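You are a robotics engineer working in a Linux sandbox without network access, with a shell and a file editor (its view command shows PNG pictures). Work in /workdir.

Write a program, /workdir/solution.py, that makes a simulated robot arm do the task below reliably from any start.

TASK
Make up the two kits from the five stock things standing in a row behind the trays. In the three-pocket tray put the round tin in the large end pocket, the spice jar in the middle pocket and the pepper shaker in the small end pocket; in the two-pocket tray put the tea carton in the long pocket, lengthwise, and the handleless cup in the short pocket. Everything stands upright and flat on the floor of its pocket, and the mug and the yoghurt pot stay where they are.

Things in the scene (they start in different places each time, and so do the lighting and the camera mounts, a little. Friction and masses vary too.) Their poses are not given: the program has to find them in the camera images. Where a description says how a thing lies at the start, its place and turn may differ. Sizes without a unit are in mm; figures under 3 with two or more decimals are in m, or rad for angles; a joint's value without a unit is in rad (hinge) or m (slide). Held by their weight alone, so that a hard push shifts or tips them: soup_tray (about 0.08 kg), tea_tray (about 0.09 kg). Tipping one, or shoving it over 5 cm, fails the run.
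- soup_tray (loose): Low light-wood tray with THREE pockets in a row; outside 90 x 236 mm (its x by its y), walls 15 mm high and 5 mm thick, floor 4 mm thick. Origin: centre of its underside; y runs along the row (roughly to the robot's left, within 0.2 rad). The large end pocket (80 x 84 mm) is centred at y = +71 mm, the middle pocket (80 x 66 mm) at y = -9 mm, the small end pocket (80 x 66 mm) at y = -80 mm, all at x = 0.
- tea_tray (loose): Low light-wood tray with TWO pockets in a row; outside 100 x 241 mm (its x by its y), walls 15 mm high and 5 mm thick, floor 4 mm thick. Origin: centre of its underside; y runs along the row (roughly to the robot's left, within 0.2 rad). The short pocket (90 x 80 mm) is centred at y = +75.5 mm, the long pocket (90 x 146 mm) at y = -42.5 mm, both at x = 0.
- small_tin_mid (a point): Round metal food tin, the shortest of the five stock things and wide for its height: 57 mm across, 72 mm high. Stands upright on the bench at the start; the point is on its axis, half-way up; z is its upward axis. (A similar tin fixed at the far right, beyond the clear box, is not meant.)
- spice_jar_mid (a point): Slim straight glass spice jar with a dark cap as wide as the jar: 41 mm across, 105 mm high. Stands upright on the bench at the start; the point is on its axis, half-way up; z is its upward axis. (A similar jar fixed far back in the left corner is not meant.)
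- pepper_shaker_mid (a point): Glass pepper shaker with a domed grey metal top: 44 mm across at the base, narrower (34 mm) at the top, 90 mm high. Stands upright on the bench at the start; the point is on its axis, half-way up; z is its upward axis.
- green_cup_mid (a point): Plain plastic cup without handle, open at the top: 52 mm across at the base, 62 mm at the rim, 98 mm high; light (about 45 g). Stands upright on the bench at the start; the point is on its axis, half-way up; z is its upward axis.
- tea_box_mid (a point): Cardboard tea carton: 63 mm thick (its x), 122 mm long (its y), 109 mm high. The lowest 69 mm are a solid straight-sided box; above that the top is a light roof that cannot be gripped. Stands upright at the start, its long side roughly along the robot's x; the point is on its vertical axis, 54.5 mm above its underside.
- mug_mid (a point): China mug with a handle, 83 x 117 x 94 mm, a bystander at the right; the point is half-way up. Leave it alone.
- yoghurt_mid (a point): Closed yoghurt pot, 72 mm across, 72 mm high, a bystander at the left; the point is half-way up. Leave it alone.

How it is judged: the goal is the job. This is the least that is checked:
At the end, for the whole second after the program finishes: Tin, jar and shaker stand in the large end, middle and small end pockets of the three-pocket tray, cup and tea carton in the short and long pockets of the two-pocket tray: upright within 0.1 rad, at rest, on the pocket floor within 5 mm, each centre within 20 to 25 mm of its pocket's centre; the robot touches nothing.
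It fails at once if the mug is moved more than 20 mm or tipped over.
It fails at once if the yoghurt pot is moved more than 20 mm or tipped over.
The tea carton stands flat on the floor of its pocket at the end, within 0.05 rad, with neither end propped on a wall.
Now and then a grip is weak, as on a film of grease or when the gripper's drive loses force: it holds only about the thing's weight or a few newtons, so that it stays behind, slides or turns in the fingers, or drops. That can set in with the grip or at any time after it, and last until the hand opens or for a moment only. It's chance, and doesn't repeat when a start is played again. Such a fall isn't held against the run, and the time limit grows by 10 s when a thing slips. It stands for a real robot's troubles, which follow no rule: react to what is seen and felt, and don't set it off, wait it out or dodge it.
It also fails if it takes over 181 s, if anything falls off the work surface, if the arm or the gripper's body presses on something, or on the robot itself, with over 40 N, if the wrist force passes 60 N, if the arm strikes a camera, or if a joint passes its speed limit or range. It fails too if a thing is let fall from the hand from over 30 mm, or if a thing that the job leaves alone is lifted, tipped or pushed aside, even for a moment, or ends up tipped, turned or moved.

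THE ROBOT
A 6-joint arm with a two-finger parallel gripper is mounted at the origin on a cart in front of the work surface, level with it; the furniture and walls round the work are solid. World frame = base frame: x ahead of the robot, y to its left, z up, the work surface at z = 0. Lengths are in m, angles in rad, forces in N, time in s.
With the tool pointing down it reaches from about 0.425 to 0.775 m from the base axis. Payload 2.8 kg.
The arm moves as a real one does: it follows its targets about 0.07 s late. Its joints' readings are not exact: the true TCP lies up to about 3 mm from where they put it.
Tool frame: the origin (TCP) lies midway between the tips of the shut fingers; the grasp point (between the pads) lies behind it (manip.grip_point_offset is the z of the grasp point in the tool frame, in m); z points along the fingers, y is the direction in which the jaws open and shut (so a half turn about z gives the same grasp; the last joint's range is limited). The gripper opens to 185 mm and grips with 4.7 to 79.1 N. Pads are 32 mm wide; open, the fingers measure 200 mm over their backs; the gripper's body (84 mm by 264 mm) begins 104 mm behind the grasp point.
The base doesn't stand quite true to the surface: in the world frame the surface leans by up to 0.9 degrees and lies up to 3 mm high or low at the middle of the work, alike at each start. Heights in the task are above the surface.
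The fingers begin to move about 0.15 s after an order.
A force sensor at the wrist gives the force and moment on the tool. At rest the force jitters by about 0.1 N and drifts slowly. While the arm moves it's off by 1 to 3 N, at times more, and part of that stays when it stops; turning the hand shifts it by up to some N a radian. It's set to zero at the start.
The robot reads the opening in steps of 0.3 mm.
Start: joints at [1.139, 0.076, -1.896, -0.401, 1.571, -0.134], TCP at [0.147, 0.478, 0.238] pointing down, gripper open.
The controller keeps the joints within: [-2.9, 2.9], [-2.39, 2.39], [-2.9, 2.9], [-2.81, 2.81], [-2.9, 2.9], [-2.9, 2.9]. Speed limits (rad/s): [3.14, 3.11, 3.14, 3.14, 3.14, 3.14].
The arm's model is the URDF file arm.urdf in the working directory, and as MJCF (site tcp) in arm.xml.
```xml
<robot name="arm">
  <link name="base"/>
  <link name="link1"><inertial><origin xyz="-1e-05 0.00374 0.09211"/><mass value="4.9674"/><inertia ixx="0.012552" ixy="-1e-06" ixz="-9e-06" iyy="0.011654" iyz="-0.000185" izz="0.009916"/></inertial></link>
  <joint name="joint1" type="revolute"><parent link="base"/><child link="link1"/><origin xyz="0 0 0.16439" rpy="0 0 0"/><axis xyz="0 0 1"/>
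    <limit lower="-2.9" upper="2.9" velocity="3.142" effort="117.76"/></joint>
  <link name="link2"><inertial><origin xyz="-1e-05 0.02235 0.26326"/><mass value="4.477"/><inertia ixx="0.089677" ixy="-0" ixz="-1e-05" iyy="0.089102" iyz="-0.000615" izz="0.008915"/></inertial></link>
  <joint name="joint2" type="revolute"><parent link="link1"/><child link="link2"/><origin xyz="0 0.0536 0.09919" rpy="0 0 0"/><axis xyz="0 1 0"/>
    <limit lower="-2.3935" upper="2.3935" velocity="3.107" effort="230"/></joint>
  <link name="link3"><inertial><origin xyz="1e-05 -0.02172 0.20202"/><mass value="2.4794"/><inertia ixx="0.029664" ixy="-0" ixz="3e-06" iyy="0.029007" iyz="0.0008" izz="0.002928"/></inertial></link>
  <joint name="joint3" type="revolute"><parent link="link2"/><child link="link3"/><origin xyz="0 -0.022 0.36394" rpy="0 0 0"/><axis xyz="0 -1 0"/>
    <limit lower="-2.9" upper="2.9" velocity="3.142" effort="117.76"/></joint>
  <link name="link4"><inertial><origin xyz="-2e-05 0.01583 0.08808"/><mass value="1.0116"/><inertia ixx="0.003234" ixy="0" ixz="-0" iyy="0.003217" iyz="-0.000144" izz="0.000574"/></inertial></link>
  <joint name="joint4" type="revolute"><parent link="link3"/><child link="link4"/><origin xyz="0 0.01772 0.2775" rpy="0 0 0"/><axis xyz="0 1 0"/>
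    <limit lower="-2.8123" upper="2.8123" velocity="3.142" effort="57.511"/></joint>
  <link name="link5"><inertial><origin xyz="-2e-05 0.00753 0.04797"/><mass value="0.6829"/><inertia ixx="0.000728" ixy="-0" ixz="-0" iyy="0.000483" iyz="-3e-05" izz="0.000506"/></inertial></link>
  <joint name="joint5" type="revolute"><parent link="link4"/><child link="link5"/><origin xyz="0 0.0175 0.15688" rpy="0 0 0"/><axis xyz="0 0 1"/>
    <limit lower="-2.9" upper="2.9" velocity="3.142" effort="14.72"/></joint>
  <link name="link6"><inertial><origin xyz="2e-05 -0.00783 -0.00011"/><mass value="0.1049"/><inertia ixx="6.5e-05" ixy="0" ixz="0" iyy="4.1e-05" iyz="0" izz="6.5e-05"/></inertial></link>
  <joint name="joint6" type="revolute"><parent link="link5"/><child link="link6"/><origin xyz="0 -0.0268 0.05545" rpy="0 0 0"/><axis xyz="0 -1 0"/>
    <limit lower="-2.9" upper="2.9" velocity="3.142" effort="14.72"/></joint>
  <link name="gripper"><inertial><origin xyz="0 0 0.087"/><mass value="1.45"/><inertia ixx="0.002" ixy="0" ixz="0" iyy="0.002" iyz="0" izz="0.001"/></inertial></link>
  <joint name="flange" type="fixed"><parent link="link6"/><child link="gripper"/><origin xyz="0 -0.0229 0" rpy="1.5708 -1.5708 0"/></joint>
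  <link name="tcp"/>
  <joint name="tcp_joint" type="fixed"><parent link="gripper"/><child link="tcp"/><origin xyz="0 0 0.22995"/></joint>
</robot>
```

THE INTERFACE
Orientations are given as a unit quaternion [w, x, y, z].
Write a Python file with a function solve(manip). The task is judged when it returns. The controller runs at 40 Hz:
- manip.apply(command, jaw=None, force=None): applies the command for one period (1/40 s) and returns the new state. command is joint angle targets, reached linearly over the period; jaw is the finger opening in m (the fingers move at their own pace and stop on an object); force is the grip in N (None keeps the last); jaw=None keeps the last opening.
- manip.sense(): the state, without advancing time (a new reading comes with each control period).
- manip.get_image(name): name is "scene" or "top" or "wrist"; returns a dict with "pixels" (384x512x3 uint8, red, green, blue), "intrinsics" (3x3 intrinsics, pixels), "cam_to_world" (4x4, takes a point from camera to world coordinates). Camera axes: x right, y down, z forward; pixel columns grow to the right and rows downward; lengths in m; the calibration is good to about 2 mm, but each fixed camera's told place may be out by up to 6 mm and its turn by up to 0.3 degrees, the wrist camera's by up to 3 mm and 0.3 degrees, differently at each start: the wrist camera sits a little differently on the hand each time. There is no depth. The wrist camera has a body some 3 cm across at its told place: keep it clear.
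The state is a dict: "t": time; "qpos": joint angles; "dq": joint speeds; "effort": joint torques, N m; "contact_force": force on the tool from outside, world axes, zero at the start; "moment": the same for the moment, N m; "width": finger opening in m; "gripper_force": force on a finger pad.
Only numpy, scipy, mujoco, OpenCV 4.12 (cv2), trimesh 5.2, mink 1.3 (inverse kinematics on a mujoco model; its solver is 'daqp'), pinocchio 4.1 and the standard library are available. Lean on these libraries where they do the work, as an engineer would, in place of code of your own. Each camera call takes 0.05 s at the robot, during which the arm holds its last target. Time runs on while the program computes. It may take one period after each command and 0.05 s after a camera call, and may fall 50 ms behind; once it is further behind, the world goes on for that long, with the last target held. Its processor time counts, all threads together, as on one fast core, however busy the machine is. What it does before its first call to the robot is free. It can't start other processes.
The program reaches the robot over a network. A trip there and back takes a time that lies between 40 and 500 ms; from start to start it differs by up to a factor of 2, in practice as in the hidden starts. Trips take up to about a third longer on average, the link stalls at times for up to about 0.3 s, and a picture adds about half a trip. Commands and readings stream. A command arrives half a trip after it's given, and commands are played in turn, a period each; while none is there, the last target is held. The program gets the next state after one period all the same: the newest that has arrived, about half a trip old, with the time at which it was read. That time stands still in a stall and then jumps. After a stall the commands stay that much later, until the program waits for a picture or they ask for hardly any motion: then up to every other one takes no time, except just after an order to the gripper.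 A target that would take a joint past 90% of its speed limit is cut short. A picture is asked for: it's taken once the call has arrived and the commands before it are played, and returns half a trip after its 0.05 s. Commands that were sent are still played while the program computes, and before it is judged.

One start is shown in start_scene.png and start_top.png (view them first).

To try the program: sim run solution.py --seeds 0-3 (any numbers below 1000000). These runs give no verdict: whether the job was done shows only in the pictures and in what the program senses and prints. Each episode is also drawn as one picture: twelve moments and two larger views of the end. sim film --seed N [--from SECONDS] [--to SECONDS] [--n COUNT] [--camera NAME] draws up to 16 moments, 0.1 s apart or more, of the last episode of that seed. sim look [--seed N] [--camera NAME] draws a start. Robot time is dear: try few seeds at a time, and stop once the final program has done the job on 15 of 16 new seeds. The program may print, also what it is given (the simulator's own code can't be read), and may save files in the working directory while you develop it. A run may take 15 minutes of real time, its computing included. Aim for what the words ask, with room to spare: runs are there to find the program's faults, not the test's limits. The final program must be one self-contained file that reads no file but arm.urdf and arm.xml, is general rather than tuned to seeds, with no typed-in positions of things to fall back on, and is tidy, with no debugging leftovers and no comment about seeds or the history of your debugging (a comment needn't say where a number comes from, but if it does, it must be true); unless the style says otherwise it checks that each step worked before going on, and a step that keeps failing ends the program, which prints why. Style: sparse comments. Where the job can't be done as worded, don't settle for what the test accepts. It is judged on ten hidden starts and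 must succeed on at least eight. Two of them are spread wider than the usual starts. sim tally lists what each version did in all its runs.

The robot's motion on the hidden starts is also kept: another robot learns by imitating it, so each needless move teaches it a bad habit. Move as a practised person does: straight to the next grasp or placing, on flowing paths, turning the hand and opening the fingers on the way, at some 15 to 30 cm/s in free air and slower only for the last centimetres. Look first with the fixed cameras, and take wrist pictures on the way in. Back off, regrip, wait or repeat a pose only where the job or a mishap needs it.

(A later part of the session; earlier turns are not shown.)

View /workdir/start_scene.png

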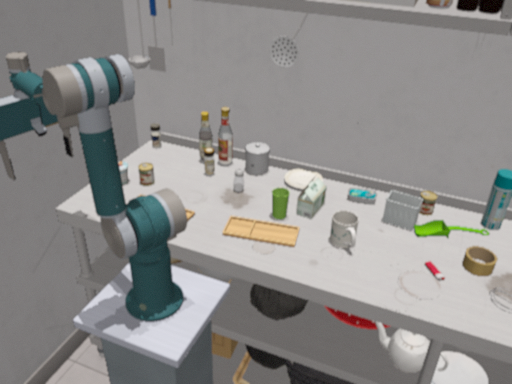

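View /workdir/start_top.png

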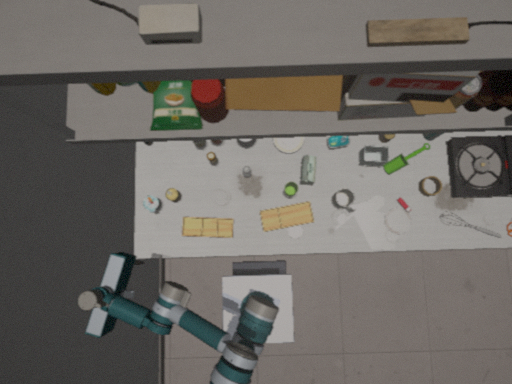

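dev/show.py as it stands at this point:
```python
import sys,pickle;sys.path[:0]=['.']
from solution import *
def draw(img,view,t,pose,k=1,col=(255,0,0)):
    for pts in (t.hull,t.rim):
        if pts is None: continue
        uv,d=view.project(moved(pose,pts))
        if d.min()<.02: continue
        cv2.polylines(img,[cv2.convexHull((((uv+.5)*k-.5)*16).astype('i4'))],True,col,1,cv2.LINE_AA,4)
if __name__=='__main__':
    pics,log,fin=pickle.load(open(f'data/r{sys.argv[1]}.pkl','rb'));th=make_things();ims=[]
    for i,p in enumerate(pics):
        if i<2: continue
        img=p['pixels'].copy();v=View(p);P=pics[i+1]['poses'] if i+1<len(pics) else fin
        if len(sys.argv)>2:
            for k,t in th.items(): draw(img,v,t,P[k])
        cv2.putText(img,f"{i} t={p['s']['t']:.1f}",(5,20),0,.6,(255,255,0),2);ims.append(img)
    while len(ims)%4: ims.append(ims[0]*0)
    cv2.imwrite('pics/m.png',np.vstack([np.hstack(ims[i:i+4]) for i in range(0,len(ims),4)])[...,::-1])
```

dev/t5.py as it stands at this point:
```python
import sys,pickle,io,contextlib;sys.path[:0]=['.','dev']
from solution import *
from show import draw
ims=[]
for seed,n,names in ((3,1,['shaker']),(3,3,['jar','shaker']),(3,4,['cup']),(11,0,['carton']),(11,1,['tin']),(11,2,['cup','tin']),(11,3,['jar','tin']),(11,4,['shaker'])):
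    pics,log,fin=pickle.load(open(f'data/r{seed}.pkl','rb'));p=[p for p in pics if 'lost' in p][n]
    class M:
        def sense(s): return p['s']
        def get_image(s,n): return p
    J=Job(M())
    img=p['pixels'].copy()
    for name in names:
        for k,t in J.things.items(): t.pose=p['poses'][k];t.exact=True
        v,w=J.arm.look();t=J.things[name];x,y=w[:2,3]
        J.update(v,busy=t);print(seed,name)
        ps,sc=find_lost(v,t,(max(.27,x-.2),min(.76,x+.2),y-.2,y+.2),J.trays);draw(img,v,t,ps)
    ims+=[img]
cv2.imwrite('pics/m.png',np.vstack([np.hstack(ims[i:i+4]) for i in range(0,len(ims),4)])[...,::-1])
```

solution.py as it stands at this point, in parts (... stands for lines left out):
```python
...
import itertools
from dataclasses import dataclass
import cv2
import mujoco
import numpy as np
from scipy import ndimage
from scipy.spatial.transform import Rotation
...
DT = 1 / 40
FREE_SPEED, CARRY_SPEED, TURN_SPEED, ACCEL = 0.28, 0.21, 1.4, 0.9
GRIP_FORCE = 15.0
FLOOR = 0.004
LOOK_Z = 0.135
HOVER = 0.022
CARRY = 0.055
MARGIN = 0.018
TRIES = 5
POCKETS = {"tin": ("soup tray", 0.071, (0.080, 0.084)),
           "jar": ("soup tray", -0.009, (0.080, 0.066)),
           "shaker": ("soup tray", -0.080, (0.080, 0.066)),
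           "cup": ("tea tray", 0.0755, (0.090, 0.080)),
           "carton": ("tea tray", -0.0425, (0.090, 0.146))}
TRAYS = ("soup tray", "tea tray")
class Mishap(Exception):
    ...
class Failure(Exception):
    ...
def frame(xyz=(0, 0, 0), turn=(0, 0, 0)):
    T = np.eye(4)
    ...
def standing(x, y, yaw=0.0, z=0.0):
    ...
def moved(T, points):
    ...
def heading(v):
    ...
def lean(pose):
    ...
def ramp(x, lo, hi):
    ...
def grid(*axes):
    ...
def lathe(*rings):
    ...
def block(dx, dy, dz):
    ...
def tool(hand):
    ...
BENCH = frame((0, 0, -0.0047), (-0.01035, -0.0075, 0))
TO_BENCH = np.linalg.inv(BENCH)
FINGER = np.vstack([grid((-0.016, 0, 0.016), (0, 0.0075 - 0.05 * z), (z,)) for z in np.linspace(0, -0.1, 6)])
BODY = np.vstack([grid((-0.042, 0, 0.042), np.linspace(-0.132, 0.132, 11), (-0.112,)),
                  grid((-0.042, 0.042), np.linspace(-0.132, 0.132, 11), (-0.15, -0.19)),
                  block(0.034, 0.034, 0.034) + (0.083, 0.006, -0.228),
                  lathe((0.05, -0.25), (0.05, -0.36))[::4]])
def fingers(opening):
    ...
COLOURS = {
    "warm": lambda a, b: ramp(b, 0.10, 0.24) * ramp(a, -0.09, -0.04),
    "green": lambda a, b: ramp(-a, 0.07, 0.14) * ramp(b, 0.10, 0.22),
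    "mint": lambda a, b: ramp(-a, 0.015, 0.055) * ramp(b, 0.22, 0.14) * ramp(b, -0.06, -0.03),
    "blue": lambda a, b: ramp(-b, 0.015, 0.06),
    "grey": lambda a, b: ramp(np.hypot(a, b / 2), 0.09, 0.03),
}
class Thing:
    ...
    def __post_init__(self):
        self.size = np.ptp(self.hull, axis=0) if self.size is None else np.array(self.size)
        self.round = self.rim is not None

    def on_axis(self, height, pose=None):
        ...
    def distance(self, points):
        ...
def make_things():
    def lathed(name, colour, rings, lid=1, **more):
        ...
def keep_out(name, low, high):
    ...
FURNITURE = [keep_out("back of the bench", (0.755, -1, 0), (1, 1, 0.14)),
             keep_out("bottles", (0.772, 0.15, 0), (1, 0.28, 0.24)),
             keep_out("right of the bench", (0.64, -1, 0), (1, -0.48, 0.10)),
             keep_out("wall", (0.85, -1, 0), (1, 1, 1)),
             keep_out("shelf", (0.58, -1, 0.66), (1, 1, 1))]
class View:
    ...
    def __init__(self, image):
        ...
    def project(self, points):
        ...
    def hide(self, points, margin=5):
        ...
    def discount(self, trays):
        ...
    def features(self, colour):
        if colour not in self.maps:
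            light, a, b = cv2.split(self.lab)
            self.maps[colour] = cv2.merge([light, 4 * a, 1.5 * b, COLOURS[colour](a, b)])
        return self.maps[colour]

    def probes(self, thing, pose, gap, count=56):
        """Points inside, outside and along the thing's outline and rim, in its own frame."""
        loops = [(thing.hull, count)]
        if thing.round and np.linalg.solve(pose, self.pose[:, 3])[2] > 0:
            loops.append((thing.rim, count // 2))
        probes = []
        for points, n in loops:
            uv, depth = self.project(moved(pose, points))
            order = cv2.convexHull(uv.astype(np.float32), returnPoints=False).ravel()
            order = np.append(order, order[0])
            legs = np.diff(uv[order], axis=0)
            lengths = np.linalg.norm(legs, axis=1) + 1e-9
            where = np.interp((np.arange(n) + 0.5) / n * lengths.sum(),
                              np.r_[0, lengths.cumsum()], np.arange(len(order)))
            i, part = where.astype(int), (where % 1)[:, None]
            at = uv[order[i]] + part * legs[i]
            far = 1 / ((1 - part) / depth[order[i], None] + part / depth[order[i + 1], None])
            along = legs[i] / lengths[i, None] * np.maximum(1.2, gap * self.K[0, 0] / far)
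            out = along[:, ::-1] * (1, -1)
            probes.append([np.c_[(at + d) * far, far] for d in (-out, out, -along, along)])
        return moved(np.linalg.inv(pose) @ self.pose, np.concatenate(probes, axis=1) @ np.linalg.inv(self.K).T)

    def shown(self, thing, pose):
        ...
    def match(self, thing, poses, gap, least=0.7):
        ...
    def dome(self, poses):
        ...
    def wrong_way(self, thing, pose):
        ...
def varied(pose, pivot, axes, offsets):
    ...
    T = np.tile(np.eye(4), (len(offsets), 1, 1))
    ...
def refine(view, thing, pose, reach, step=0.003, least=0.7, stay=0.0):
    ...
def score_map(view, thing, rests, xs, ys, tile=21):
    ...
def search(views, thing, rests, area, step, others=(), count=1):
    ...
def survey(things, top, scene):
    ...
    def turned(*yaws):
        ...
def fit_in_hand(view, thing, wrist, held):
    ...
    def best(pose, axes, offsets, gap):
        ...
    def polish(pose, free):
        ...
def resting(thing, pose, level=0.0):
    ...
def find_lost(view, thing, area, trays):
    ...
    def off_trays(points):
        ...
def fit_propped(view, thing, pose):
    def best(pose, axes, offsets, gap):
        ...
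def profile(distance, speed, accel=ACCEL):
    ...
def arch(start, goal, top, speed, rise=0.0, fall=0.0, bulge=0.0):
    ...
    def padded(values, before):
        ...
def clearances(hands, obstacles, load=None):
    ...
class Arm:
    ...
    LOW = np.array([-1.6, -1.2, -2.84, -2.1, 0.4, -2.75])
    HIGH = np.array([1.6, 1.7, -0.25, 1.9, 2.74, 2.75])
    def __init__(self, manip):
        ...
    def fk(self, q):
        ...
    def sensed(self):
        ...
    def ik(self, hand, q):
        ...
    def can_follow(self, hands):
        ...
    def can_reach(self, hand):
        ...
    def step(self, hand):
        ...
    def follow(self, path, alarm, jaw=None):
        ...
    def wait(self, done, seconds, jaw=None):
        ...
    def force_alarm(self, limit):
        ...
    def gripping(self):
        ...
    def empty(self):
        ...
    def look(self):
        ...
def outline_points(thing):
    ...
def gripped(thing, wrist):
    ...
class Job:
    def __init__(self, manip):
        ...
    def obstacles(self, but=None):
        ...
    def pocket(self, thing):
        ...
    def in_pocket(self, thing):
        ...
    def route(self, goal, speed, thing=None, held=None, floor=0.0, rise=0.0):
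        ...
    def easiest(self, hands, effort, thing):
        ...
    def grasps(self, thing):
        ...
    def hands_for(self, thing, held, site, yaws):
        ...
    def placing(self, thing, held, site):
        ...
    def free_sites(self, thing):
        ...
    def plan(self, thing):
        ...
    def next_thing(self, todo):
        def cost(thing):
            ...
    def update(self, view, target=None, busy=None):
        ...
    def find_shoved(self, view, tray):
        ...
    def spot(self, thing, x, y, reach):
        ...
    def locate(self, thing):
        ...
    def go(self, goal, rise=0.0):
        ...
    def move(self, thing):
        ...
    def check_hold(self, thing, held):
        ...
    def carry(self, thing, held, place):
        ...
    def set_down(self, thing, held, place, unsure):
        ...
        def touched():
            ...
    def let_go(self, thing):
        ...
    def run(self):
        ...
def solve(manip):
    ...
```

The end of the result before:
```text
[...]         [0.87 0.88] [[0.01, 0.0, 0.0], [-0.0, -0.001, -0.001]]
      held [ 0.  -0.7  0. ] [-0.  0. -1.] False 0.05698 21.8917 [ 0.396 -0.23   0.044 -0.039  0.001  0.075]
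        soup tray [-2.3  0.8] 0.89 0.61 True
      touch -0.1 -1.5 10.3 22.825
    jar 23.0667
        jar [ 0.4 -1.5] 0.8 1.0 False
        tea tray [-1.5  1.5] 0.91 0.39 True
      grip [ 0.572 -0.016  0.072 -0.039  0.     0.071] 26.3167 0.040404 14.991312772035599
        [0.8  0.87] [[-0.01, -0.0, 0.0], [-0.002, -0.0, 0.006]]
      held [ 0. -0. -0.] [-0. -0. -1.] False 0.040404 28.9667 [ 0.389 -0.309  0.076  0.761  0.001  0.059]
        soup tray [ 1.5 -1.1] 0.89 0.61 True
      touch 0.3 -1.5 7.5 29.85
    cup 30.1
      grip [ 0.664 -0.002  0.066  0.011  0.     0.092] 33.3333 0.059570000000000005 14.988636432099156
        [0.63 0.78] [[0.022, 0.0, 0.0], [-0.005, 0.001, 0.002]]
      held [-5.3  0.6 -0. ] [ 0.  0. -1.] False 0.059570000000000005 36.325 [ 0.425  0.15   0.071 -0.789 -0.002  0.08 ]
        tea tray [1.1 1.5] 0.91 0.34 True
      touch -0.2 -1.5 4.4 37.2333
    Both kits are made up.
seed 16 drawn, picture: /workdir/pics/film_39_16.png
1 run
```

```bash
cd /workdir; cat > dev/trace.py <<'E'
import sys,pickle;sys.path[:0]=['.']
from solution import *
np.set_printoptions(precision=4,suppress=True,linewidth=150)
pics,log,fin=pickle.load(open(f'data/r{sys.argv[1]}.pkl','rb'))
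class M:
    def sense(s): return pics[0]['s']
A=Arm(M())
for q,j,s in [l for l in log if float(sys.argv[2])<l[2]['t']<float(sys.argv[3])][::int(sys.argv[4])]: print(round(s['t'],2),(TO_BENCH@A.fk(q))[:3,3],(TO_BENCH@A.fk(s['qpos']))[:3,3],s['contact_force'].round(1),round(j,3),round(s['width'],4),round(s['gripper_force'],1))
E
python dev/trace.py 12 30.8 39.2 7; echo; python dev/trace.py 3 20.7 28.4 9;python dev/show.py 3 o; cp pics/m.png pics/a.png; python dev/show.py 12
```

View /workdir/pics/a.png

```text
30.81 [0.5912 0.064  0.072 ] [0.5916 0.0641 0.0718] [-0.2  1.1  0.3] 0.0 0.071 0.0
30.98 [0.5912 0.064  0.072 ] [0.5914 0.064  0.0716] [-0.4  0.9  0.1] 0.0 0.0536 0.0
31.16 [0.5912 0.064  0.0733] [0.5912 0.0641 0.0715] [-0.1  0.8  0.7] 0.0 0.0404 15.0
31.34 [0.5912 0.064  0.0868] [0.5912 0.0641 0.0715] [-0.1  0.8  1.3] 0.0 0.0404 15.0
31.51 [0.5896 0.0607 0.1125] [0.5897 0.064  0.0744] [-0.2  0.5 -1.6] 0.0 0.0404 15.0
31.68 [0.5784 0.0381 0.1282] [0.588  0.0638 0.0929] [-0.7  0.8 -1. ] 0.0 0.0404 15.0
31.86 [0.5622 0.0054 0.1305] [0.5868 0.0552 0.1207] [ 0.6  2.  -0.4] 0.0 0.0404 15.0
32.03 [ 0.546  -0.0275  0.1305] [0.5743 0.0261 0.1328] [ 0.4  0.6 -0. ] 0.0 0.0404 15.0
32.21 [ 0.5297 -0.0603  0.1305] [ 0.5559 -0.0074  0.131 ] [ 0.7 -0.1 -0.6] 0.0 0.0404 15.0
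32.38 [ 0.5135 -0.0931  0.1305] [ 0.5397 -0.0402  0.1309] [-0.7  1.7 -1.9] 0.0 0.0404 15.0
32.57 [ 0.4973 -0.126   0.1305] [ 0.5227 -0.0746  0.131 ] [-0.   1.2 -1.2] 0.0 0.0404 15.0
32.58 [ 0.481  -0.1588  0.1305] [ 0.5211 -0.0777  0.131 ] [-0.5  2.  -0.7] 0.0 0.0404 15.0
32.91 [ 0.4648 -0.1917  0.1305] [ 0.4969 -0.127   0.131 ] [ 0.5  2.9 -1.5] 0.0 0.0404 15.0
33.09 [ 0.4485 -0.2245  0.1305] [ 0.4803 -0.1601  0.1308] [-0.7 -0.2 -0.8] 0.0 0.0404 15.0
33.26 [ 0.4323 -0.2574  0.1252] [ 0.4648 -0.1917  0.1309] [-0.4  1.2  0.3] 0.0 0.0404 15.0
33.43 [ 0.417  -0.2883  0.107 ] [ 0.4485 -0.2246  0.1309] [-1.5  0.6 -1.3] 0.0 0.0404 15.0
33.61 [ 0.4105 -0.3016  0.0977] [ 0.4338 -0.2587  0.1297] [-0.6  0.7 -1.9] 0.0 0.0404 15.0
34.18 [ 0.4115 -0.3011  0.0964] [ 0.4106 -0.3028  0.0993] [-0.1  0.3 -0.4] 0.0 0.0404 15.0
34.36 [ 0.4123 -0.3006  0.0861] [ 0.4105 -0.3026  0.098 ] [-0.9  0.2 -0.5] 0.0 0.0404 15.0
34.53 [ 0.4123 -0.3006  0.0782] [ 0.4125 -0.3019  0.0908] [-0.4  0.4 -0.6] 0.0 0.0404 15.0
34.72 [ 0.4123 -0.3006  0.0757] [ 0.4112 -0.3     0.0774] [-0.7  0.1  0.1] 0.0 0.0404 15.0
34.88 [ 0.4123 -0.3006  0.074 ] [ 0.4124 -0.3008  0.0764] [-0.6  0.3  1.7] 0.0 0.0404 15.0
35.05 [ 0.4123 -0.3006  0.074 ] [ 0.4126 -0.3008  0.0747] [-0.2  0.1  1.4] 0.0 0.0404 15.0
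35.24 [ 0.4123 -0.3006  0.0734] [ 0.4125 -0.3007  0.0741] [ 0.1 -0.3  1.3] 0.0 0.0404 15.0
35.42 [ 0.4123 -0.3006  0.0729] [ 0.4125 -0.3006  0.0738] [ 0.1 -0.1  1.4] 0.0 0.0404 15.0
35.58 [ 0.4123 -0.3006  0.0724] [ 0.4124 -0.3006  0.0731] [0.2 0.3 1.5] 0.0 0.0404 15.0
35.76 [ 0.4123 -0.3006  0.0719] [ 0.4124 -0.3005  0.0725] [ 0.  -0.2  1.5] 0.0 0.0404 15.0
35.93 [ 0.4123 -0.3006  0.0713] [ 0.4124 -0.3005  0.072 ] [ 0.1 -0.1  1.6] 0.0 0.0404 15.0
36.11 [ 0.4123 -0.3006  0.0708] [ 0.4124 -0.3005  0.0715] [ 0.2 -0.2  1.5] 0.0 0.0404 15.0
36.28 [ 0.4123 -0.3006  0.0703] [ 0.4124 -0.3005  0.0709] [0.2 0.2 1.5] 0.0 0.0404 15.0
36.46 [ 0.4123 -0.3006  0.0698] [ 0.4124 -0.3005  0.0704] [-0.   0.3  1.6] 0.0 0.0404 15.0
36.63 [ 0.4123 -0.3006  0.0692] [ 0.4124 -0.3005  0.0699] [0.1 0.  1.6] 0.0 0.0404 15.0
36.81 [ 0.4123 -0.3006  0.0687] [ 0.4124 -0.3005  0.0694] [0.2 0.2 1.7] 0.0 0.0404 15.0
36.98 [ 0.4123 -0.3006  0.0682] [ 0.4124 -0.3005  0.0688] [0.2 0.2 1.5] 0.0 0.0404 15.0
37.16 [ 0.4123 -0.3006  0.0677] [ 0.4124 -0.3005  0.0683] [0.4 0.1 1.5] 0.0 0.0404 15.0
37.33 [ 0.4123 -0.3006  0.0671] [ 0.4124 -0.3005  0.0678] [ 0.4 -0.2  1.6] 0.0 0.0404 15.0
37.52 [ 0.4123 -0.3006  0.0666] [ 0.4124 -0.3005  0.0672] [0.3 0.  1.6] 0.0 0.0404 15.0
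37.68 [ 0.4123 -0.3006  0.0661] [ 0.4124 -0.3005  0.0667] [ 0.  -0.1  1.7] 0.0 0.0404 15.0
37.86 [ 0.4123 -0.3006  0.0656] [ 0.4123 -0.3006  0.0662] [-0.1 -0.2  1.7] 0.0 0.0404 15.0
38.04 [ 0.4123 -0.3006  0.065 ] [ 0.4123 -0.3006  0.0657] [-0.1 -0.2  1.4] 0.0 0.0404 15.0
38.22 [ 0.4123 -0.3006  0.0645] [ 0.4123 -0.3006  0.0651] [ 0.1 -0.   1.4] 0.0 0.0404 15.0
38.39 [ 0.4123 -0.3006  0.064 ] [ 0.4123 -0.3006  0.0646] [-0.1  0.1  1.5] 0.0 0.0404 15.0
38.56 [ 0.4123 -0.3006  0.0635] [ 0.4123 -0.3006  0.0641] [-0.2 -0.1  1.7] 0.0 0.0404 15.0
38.74 [ 0.4123 -0.3006  0.0629] [ 0.4123 -0.3006  0.0636] [-0.   0.1  1.6] 0.0 0.0404 15.0
38.91 [ 0.4123 -0.3006  0.0635] [ 0.4125 -0.3008  0.0635] [-1.7  1.2  6.7] 0.059 0.0404 15.0
39.08 [ 0.4123 -0.3006  0.0637] [ 0.4127 -0.301   0.0635] [-1.7  1.4  8.2] 0.059 0.0404 15.0

20.72 [ 0.5836 -0.3456  0.043 ] [ 0.584  -0.3452  0.0428] [-0.4 -0.8 -0.2] 0.0 0.093 0.0
20.93 [ 0.5836 -0.3456  0.043 ] [ 0.5838 -0.3457  0.0429] [ 0.1 -0.7 -0. ] 0.0 0.0681 0.0
21.17 [ 0.5836 -0.3456  0.0496] [ 0.5837 -0.3458  0.0429] [ 0.2 -0.9  1.7] 0.0 0.0629 15.0
21.39 [ 0.5828 -0.3437  0.0781] [ 0.5811 -0.3439  0.049 ] [-1.1  0.2 -3. ] 0.0 0.0629 15.0
21.61 [ 0.5706 -0.3141  0.0997] [ 0.5803 -0.3433  0.0817] [-0.5 -1.8 -1.6] 0.0 0.0629 15.0
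21.83 [ 0.5527 -0.2705  0.1018] [ 0.5668 -0.3119  0.1024] [-0.1 -2.  -1.3] 0.0 0.0629 15.0
22.07 [ 0.5347 -0.2268  0.1018] [ 0.5478 -0.2653  0.1023] [ 1.1  0.2 -3.7] 0.0 0.0629 15.0
22.29 [ 0.5168 -0.1832  0.1018] [ 0.5302 -0.2215  0.1023] [-0.6 -0.5 -0.9] 0.0 0.0629 15.0
22.52 [ 0.4988 -0.1395  0.1018] [ 0.5125 -0.1778  0.1023] [ 0.1 -0.7 -1.4] 0.0 0.0629 15.0
22.74 [ 0.4809 -0.0958  0.1018] [ 0.4948 -0.134   0.1022] [ 2.2  0.7 -2. ] 0.0 0.0629 15.0
22.97 [ 0.4629 -0.0522  0.1018] [ 0.4771 -0.0903  0.1022] [ 0.5 -0.3 -1.4] 0.0 0.0629 15.0
23.19 [ 0.445  -0.0085  0.1018] [ 0.4594 -0.0465  0.1022] [ 0.8 -0.3 -1.6] 0.0 0.0629 15.0
23.42 [0.427  0.0351 0.1018] [ 0.4417 -0.0027  0.1022] [ 1.7 -1.  -2.5] 0.0 0.0629 15.0
23.64 [0.4091 0.0788 0.1018] [0.424  0.0411 0.1022] [ 0.3 -0.5 -1.6] 0.0 0.0629 15.0
23.87 [0.3912 0.1224 0.0966] [0.4063 0.0848 0.1022] [ 1.   1.7 -1.9] 0.0 0.0629 15.0
24.09 [0.3754 0.1607 0.0741] [0.3914 0.1291 0.0975] [ 0.9  0.9 -1.7] 0.0 0.0629 15.0
24.54 [0.3723 0.1689 0.0688] [0.3737 0.1676 0.0702] [ 0.1 -0.2 -2.2] 0.0 0.0629 15.0
24.76 [0.3762 0.1787 0.0687] [0.3727 0.1692 0.0695] [-0.  -1.6 -1.7] 0.0 0.0629 15.0
24.99 [0.3763 0.1791 0.0676] [0.3763 0.1789 0.0685] [ 0.4  0.9 -1.9] 0.0 0.0629 15.0
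25.22 [0.3763 0.1791 0.0664] [0.3754 0.1788 0.0666] [ 0.   0.3 -2.6] 0.0 0.0629 15.0
25.44 [0.3763 0.1791 0.0652] [0.3768 0.1792 0.0663] [ 0.  -0.2 -1.9] 0.0 0.0629 15.0
25.67 [0.3763 0.1791 0.0641] [0.3778 0.1798 0.0658] [ 0.3 -0.2 -1.9] 0.0 0.0629 15.0
25.89 [0.3763 0.1791 0.063 ] [0.3766 0.1795 0.0641] [-0.  -0.  -1.9] 0.0 0.0629 15.0
26.12 [0.3763 0.1791 0.0622] [0.3762 0.1794 0.0629] [-0.1  0.2 -2.4] 0.0 0.0629 15.0
26.34 [0.3763 0.1791 0.0608] [0.3763 0.1794 0.062 ] [ 0.1 -0.2 -2.4] 0.0 0.0629 15.0
26.57 [0.3763 0.1791 0.0595] [0.3762 0.1794 0.0605] [-0.2  0.  -2. ] 0.0 0.0629 15.0
26.79 [0.3763 0.1791 0.0581] [0.3763 0.1791 0.0592] [ 0.1 -0.1 -2.3] 0.0 0.0629 15.0
27.01 [0.3763 0.1791 0.0568] [0.3764 0.179  0.0579] [ 0.2 -0.1 -2.1] 0.0 0.0629 15.0
27.24 [0.3763 0.1791 0.0554] [0.3763 0.1791 0.0565] [-0.   0.1 -2.3] 0.0 0.0629 15.0
27.46 [0.3763 0.1791 0.0541] [0.3763 0.1791 0.0552] [ 0.  -0.1 -2.5] 0.0 0.0629 15.0
27.69 [0.3763 0.1791 0.0527] [0.3764 0.1791 0.0538] [-0.1 -0.5 -2.3] 0.0 0.0629 15.0
27.92 [0.3763 0.1791 0.0514] [0.3763 0.1791 0.0524] [ 0.1 -0.2 -2.4] 0.0 0.0629 15.0
28.14 [0.3763 0.1791 0.0519] [0.3764 0.1791 0.0511] [ 0.1 -0.3 -2.5] 0.081 0.0629 15.0
28.37 [0.3763 0.1791 0.0532] [0.3763 0.179  0.051 ] [-0.3 -0.2 -0.3] 0.081 0.0717 0.0
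```

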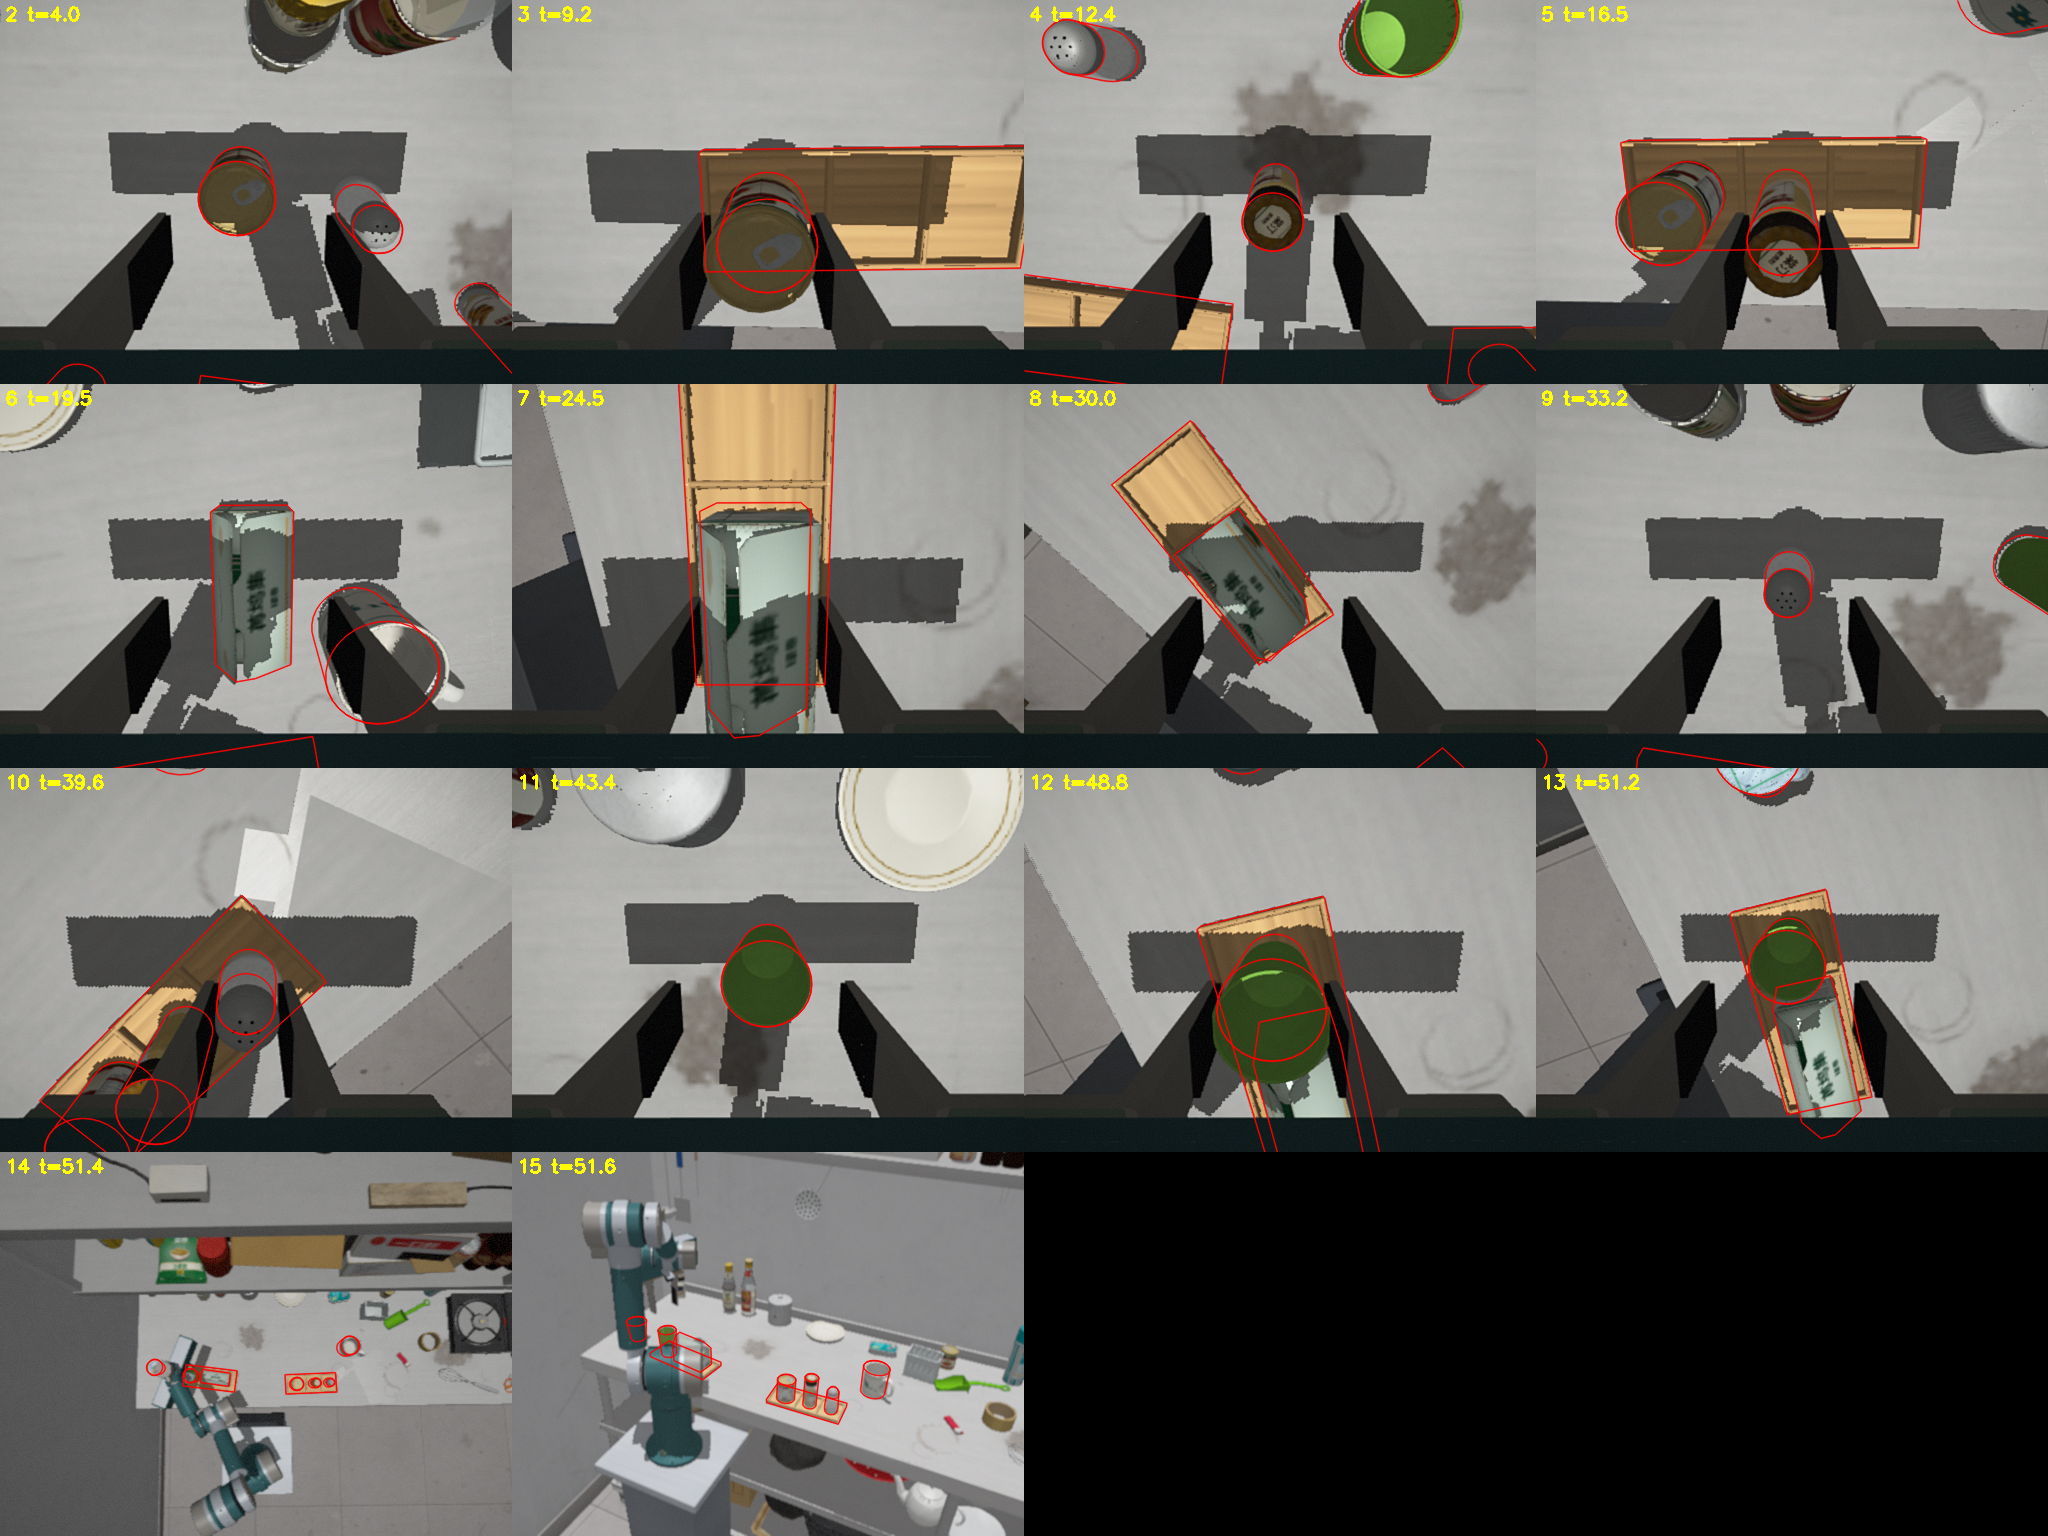

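```bash
cd /workdir; export OMP_NUM_THREADS=1; python - <<'E'
s=open('solution.py').read()
def rep(a,b):
    global s
    assert s.count(a)==1,(s.count(a),a)
    s=s.replace(a,b)
rep('''            self.maps[colour] = cv2.merge([light, 4 * a, 1.5 * b, COLOURS[colour](a, b)])
''','''            member = COLOURS[colour](a, b)
            if colour == "mint" and self.close:  # fill in the carton's print
                member = cv2.morphologyEx(cv2.medianBlur(member, 3), cv2.MORPH_CLOSE, np.ones((11, 11)))
            self.maps[colour] = cv2.merge([light, 4 * a, 1.5 * b, member])
''')
open('solution.py','w').write(s)
E
cat > dev/fitc.py <<'E'
import sys,pickle;sys.path[:0]=['.','dev']
from solution import *
from show import draw
items=[]
for seed in (2,20,3,12,16):
  pics,log,fin=pickle.load(open(f'data/r{seed}.pkl','rb'))
  class M:
    def sense(s): return s.p['s']
    def get_image(s,n): return s.p
  m=M();m.p=pics[0];A=Arm(m);t=make_things()['carton']
  for i,p in enumerate(pics):
    if p['name']=='wrist' and p['s']['gripper_force']>5 and abs(p['s']['width']-.063)<.001:
        m.p=p;v,w=A.look();t.pose=p['poses']['carton']
        k=max(j for j in range(p['k']) if log[j][2]['gripper_force']<5)+3
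        items.append([p,v,w@gripped(t,TO_BENCH@A.fk(log[k][2]['qpos']))])
        m.p=pics[i-1];items.append([m.p,A.look()[0],t.pose])
def mk(p):
    return Thing('c',np.vstack([grid((-p[0],p[0]),(-p[1],p[1]),(0,)),grid((-p[2],p[2]),(-p[3],p[3]),(p[4],)),grid((p[5],),(-p[6],p[6]),(p[7],)),grid((p[8],),(-p[9],p[9]),(p[10],))]),'mint')
p=np.array([.031,.0615,.031,.0605,.069,.012,.059,.098,-.002,.053,.104])
from scipy.optimize import differential_evolution as de
for it in range(3):
    t=mk(p)
    for x in items: x[2],sc=refine(x[1],t,x[2],.004,.002,least=.4)
    r=de(lambda p:-sum(v.match(mk(p),T[None],.001,.4)[0] for _,v,T in items),[(.028,.033),(.058,.064),(.028,.033),(.057,.063),(.063,.075),(0,.025),(.05,.063),(.09,.109),(-.02,.005),(.045,.062),(.09,.109)],x0=p,maxiter=40,popsize=6,seed=0,polish=False,tol=1e-4);p=r.x;print(p.round(4),r.fun)
t=mk(p);o=[]
for pp,v,T in items:
    img=cv2.resize((255*(pp['pixels']/255)**.7).astype('u1'),None,fx=2,fy=2);draw(img,v,t,T,2);o.append(img[200:710,340:680])
cv2.imwrite('pics/m.png',np.vstack([np.hstack(o[::2]),np.hstack(o[1::2])])[...,::-1])
E
python dev/fitc.py
cat > dev/t6.py <<'E'
import sys,pickle;sys.path[:0]=['.','dev']
from solution import *
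for seed in sys.argv[1:]:
  pics,log,fin=pickle.load(open(f'data/r{seed}.pkl','rb'))
  class M:
    def sense(s): return pics[-3]['s']
    def get_image(s,n): return pics[-3]
  A=Arm(M());th=make_things()
  for k in POCKETS:
    t=th[k];o=[]
    for v in (A.look()[0],View(pics[-2]),View(pics[-1]),View(pics[0]),View(pics[1])):
        sh=v.shown(t,fin[k])
        if sh<.3: o.append('   -    ');continue
        ps,sc=refine(v,t,fin[k],.012,least=.5);o.append(f'{sc:.2f} {np.linalg.norm((ps-fin[k])[:2,3])*1e3:3.0f}')
    print(seed,f'{k:7}',o)
E
python dev/t6.py 3 12 16
```

View /workdir/pics/m.png

```text
[ 0.0321  0.0616  0.0304  0.0587  0.0711  0.0126  0.0568  0.1014 -0.011
  0.0501  0.1037] -4.715165233513336
[ 0.033   0.0617  0.0293  0.0603  0.073   0.0165  0.0552  0.0997 -0.005
  0.057   0.0924] -6.34329524166589
[ 0.0329  0.0617  0.0298  0.0601  0.0692  0.0171  0.0591  0.0928 -0.006
  0.0546  0.0974] -6.9797544387131465
3 tin     ['   -    ', '0.39  23', '0.39   4', '0.36  23', '0.10  18']
3 jar     ['   -    ', '0.26   9', '0.37   2', '0.20  18', '0.03  18']
3 shaker  ['   -    ', '0.81   5', '0.80   8', '0.02  15', '0.11   3']
3 cup     ['0.77   3', '0.47   4', '0.40  10', '0.08  21', '0.01  13']
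3 carton  ['0.61   2', '0.45   5', '0.29  14', '0.08  16', '0.04  11']
12 tin     ['0.83   2', '0.10  15', '0.46   9', '0.25  20', '0.09  21']
12 jar     ['0.66   2', '0.32  18', '0.39   4', '0.21  19', '0.07  20']
12 shaker  ['   -    ', '0.93   5', '0.71  12', '0.27  20', '0.18  13']
12 cup     ['   -    ', '0.65   5', '0.21  11', '0.09  18', '0.08  22']
12 carton  ['   -    ', '0.45   4', '0.12   5', '0.11  18', '0.10  11']
16 tin     ['   -    ', '0.35  20', '0.47   5', '0.32  19', '0.11  20']
16 jar     ['   -    ', '0.27  19', '0.38   2', '0.23  14', '0.03  16']
16 shaker  ['   -    ', '0.94   2', '0.78  12', '0.08  18', '0.35  17']
16 cup     ['0.75   4', '0.10   9', '0.50   4', '0.08   6', '0.04  21']
16 carton  ['0.59   8', '0.52   6', '0.34  10', '0.10  17', '0.08  17']
```

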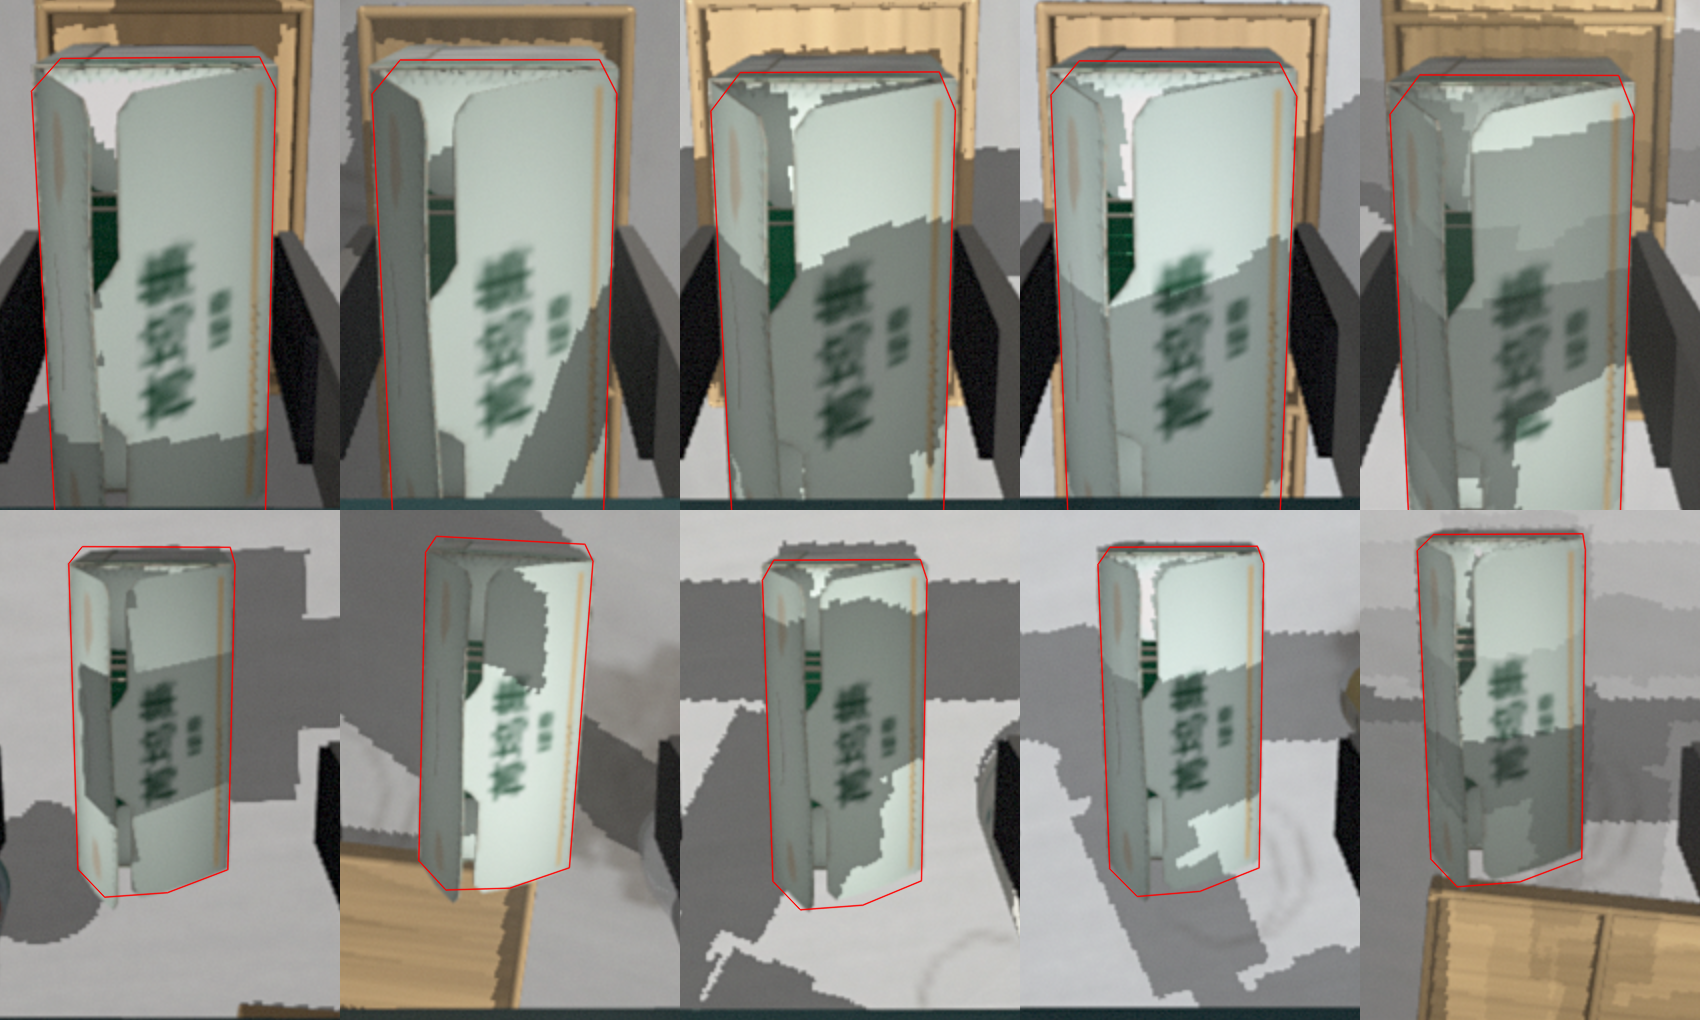

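```bash
cd /workdir; export OMP_NUM_THREADS=1; python - <<'E'
s=open('solution.py').read()
def rep(a,b):
    global s
    assert s.count(a)==1,(s.count(a),a)
    s=s.replace(a,b)
rep("        self.round = self.rim is not None\n","        self.round = self.size[0] == self.size[1]\n")
rep("if thing.round and np.linalg.solve(pose","if thing.rim is not None and np.linalg.solve(pose")
rep("loops.append((thing.rim, count // 2))","loops.append((thing.rim, count // 2 if thing.round else count))")
open('solution.py','w').write(s)
s=open('dev/fitc.py').read()
a=s.index('def mk');b=s.index('from scipy')
s=s[:a]+'''def mk(p):
    roof=np.vstack([grid((-p[0],p[0]),(-p[1],p[1]),(0.069,)),grid((p[2],),(-p[3],p[3]),(p[4],)),grid((p[5],),(-p[6],p[6]),(p[7],))])
    return Thing('c',np.vstack([grid((-.0305,.0305),(-.061,.061),(0,)),roof]),'mint',roof)
p=np.array([.030,.0605,.012,.057,.105,-.002,.053,.100])
'''+s[b:]
s=s.replace("[(.028,.033),(.058,.064),(.028,.033),(.057,.063),(.063,.075),(0,.025),(.05,.063),(.09,.109),(-.02,.005),(.045,.062),(.09,.109)]","[(.028,.033),(.058,.063),(0,.025),(.05,.063),(.1,.109),(-.02,.005),(.045,.062),(.09,.109)]").replace("x[2],.004","x[2],.006")
open('dev/fitc.py','w').write(s)
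E
python dev/fitc.py
```

View /workdir/pics/m.png

```text
[ 0.0297  0.0606  0.015   0.0548  0.1049 -0.005   0.0506  0.1047] -6.6171073730894525
[ 0.0297  0.0609  0.0149  0.0542  0.1067 -0.0054  0.0499  0.1058] -6.7046510927520995
[ 0.0297  0.0611  0.0148  0.0539  0.1074 -0.0047  0.0507  0.105 ] -6.7396295233375465
```

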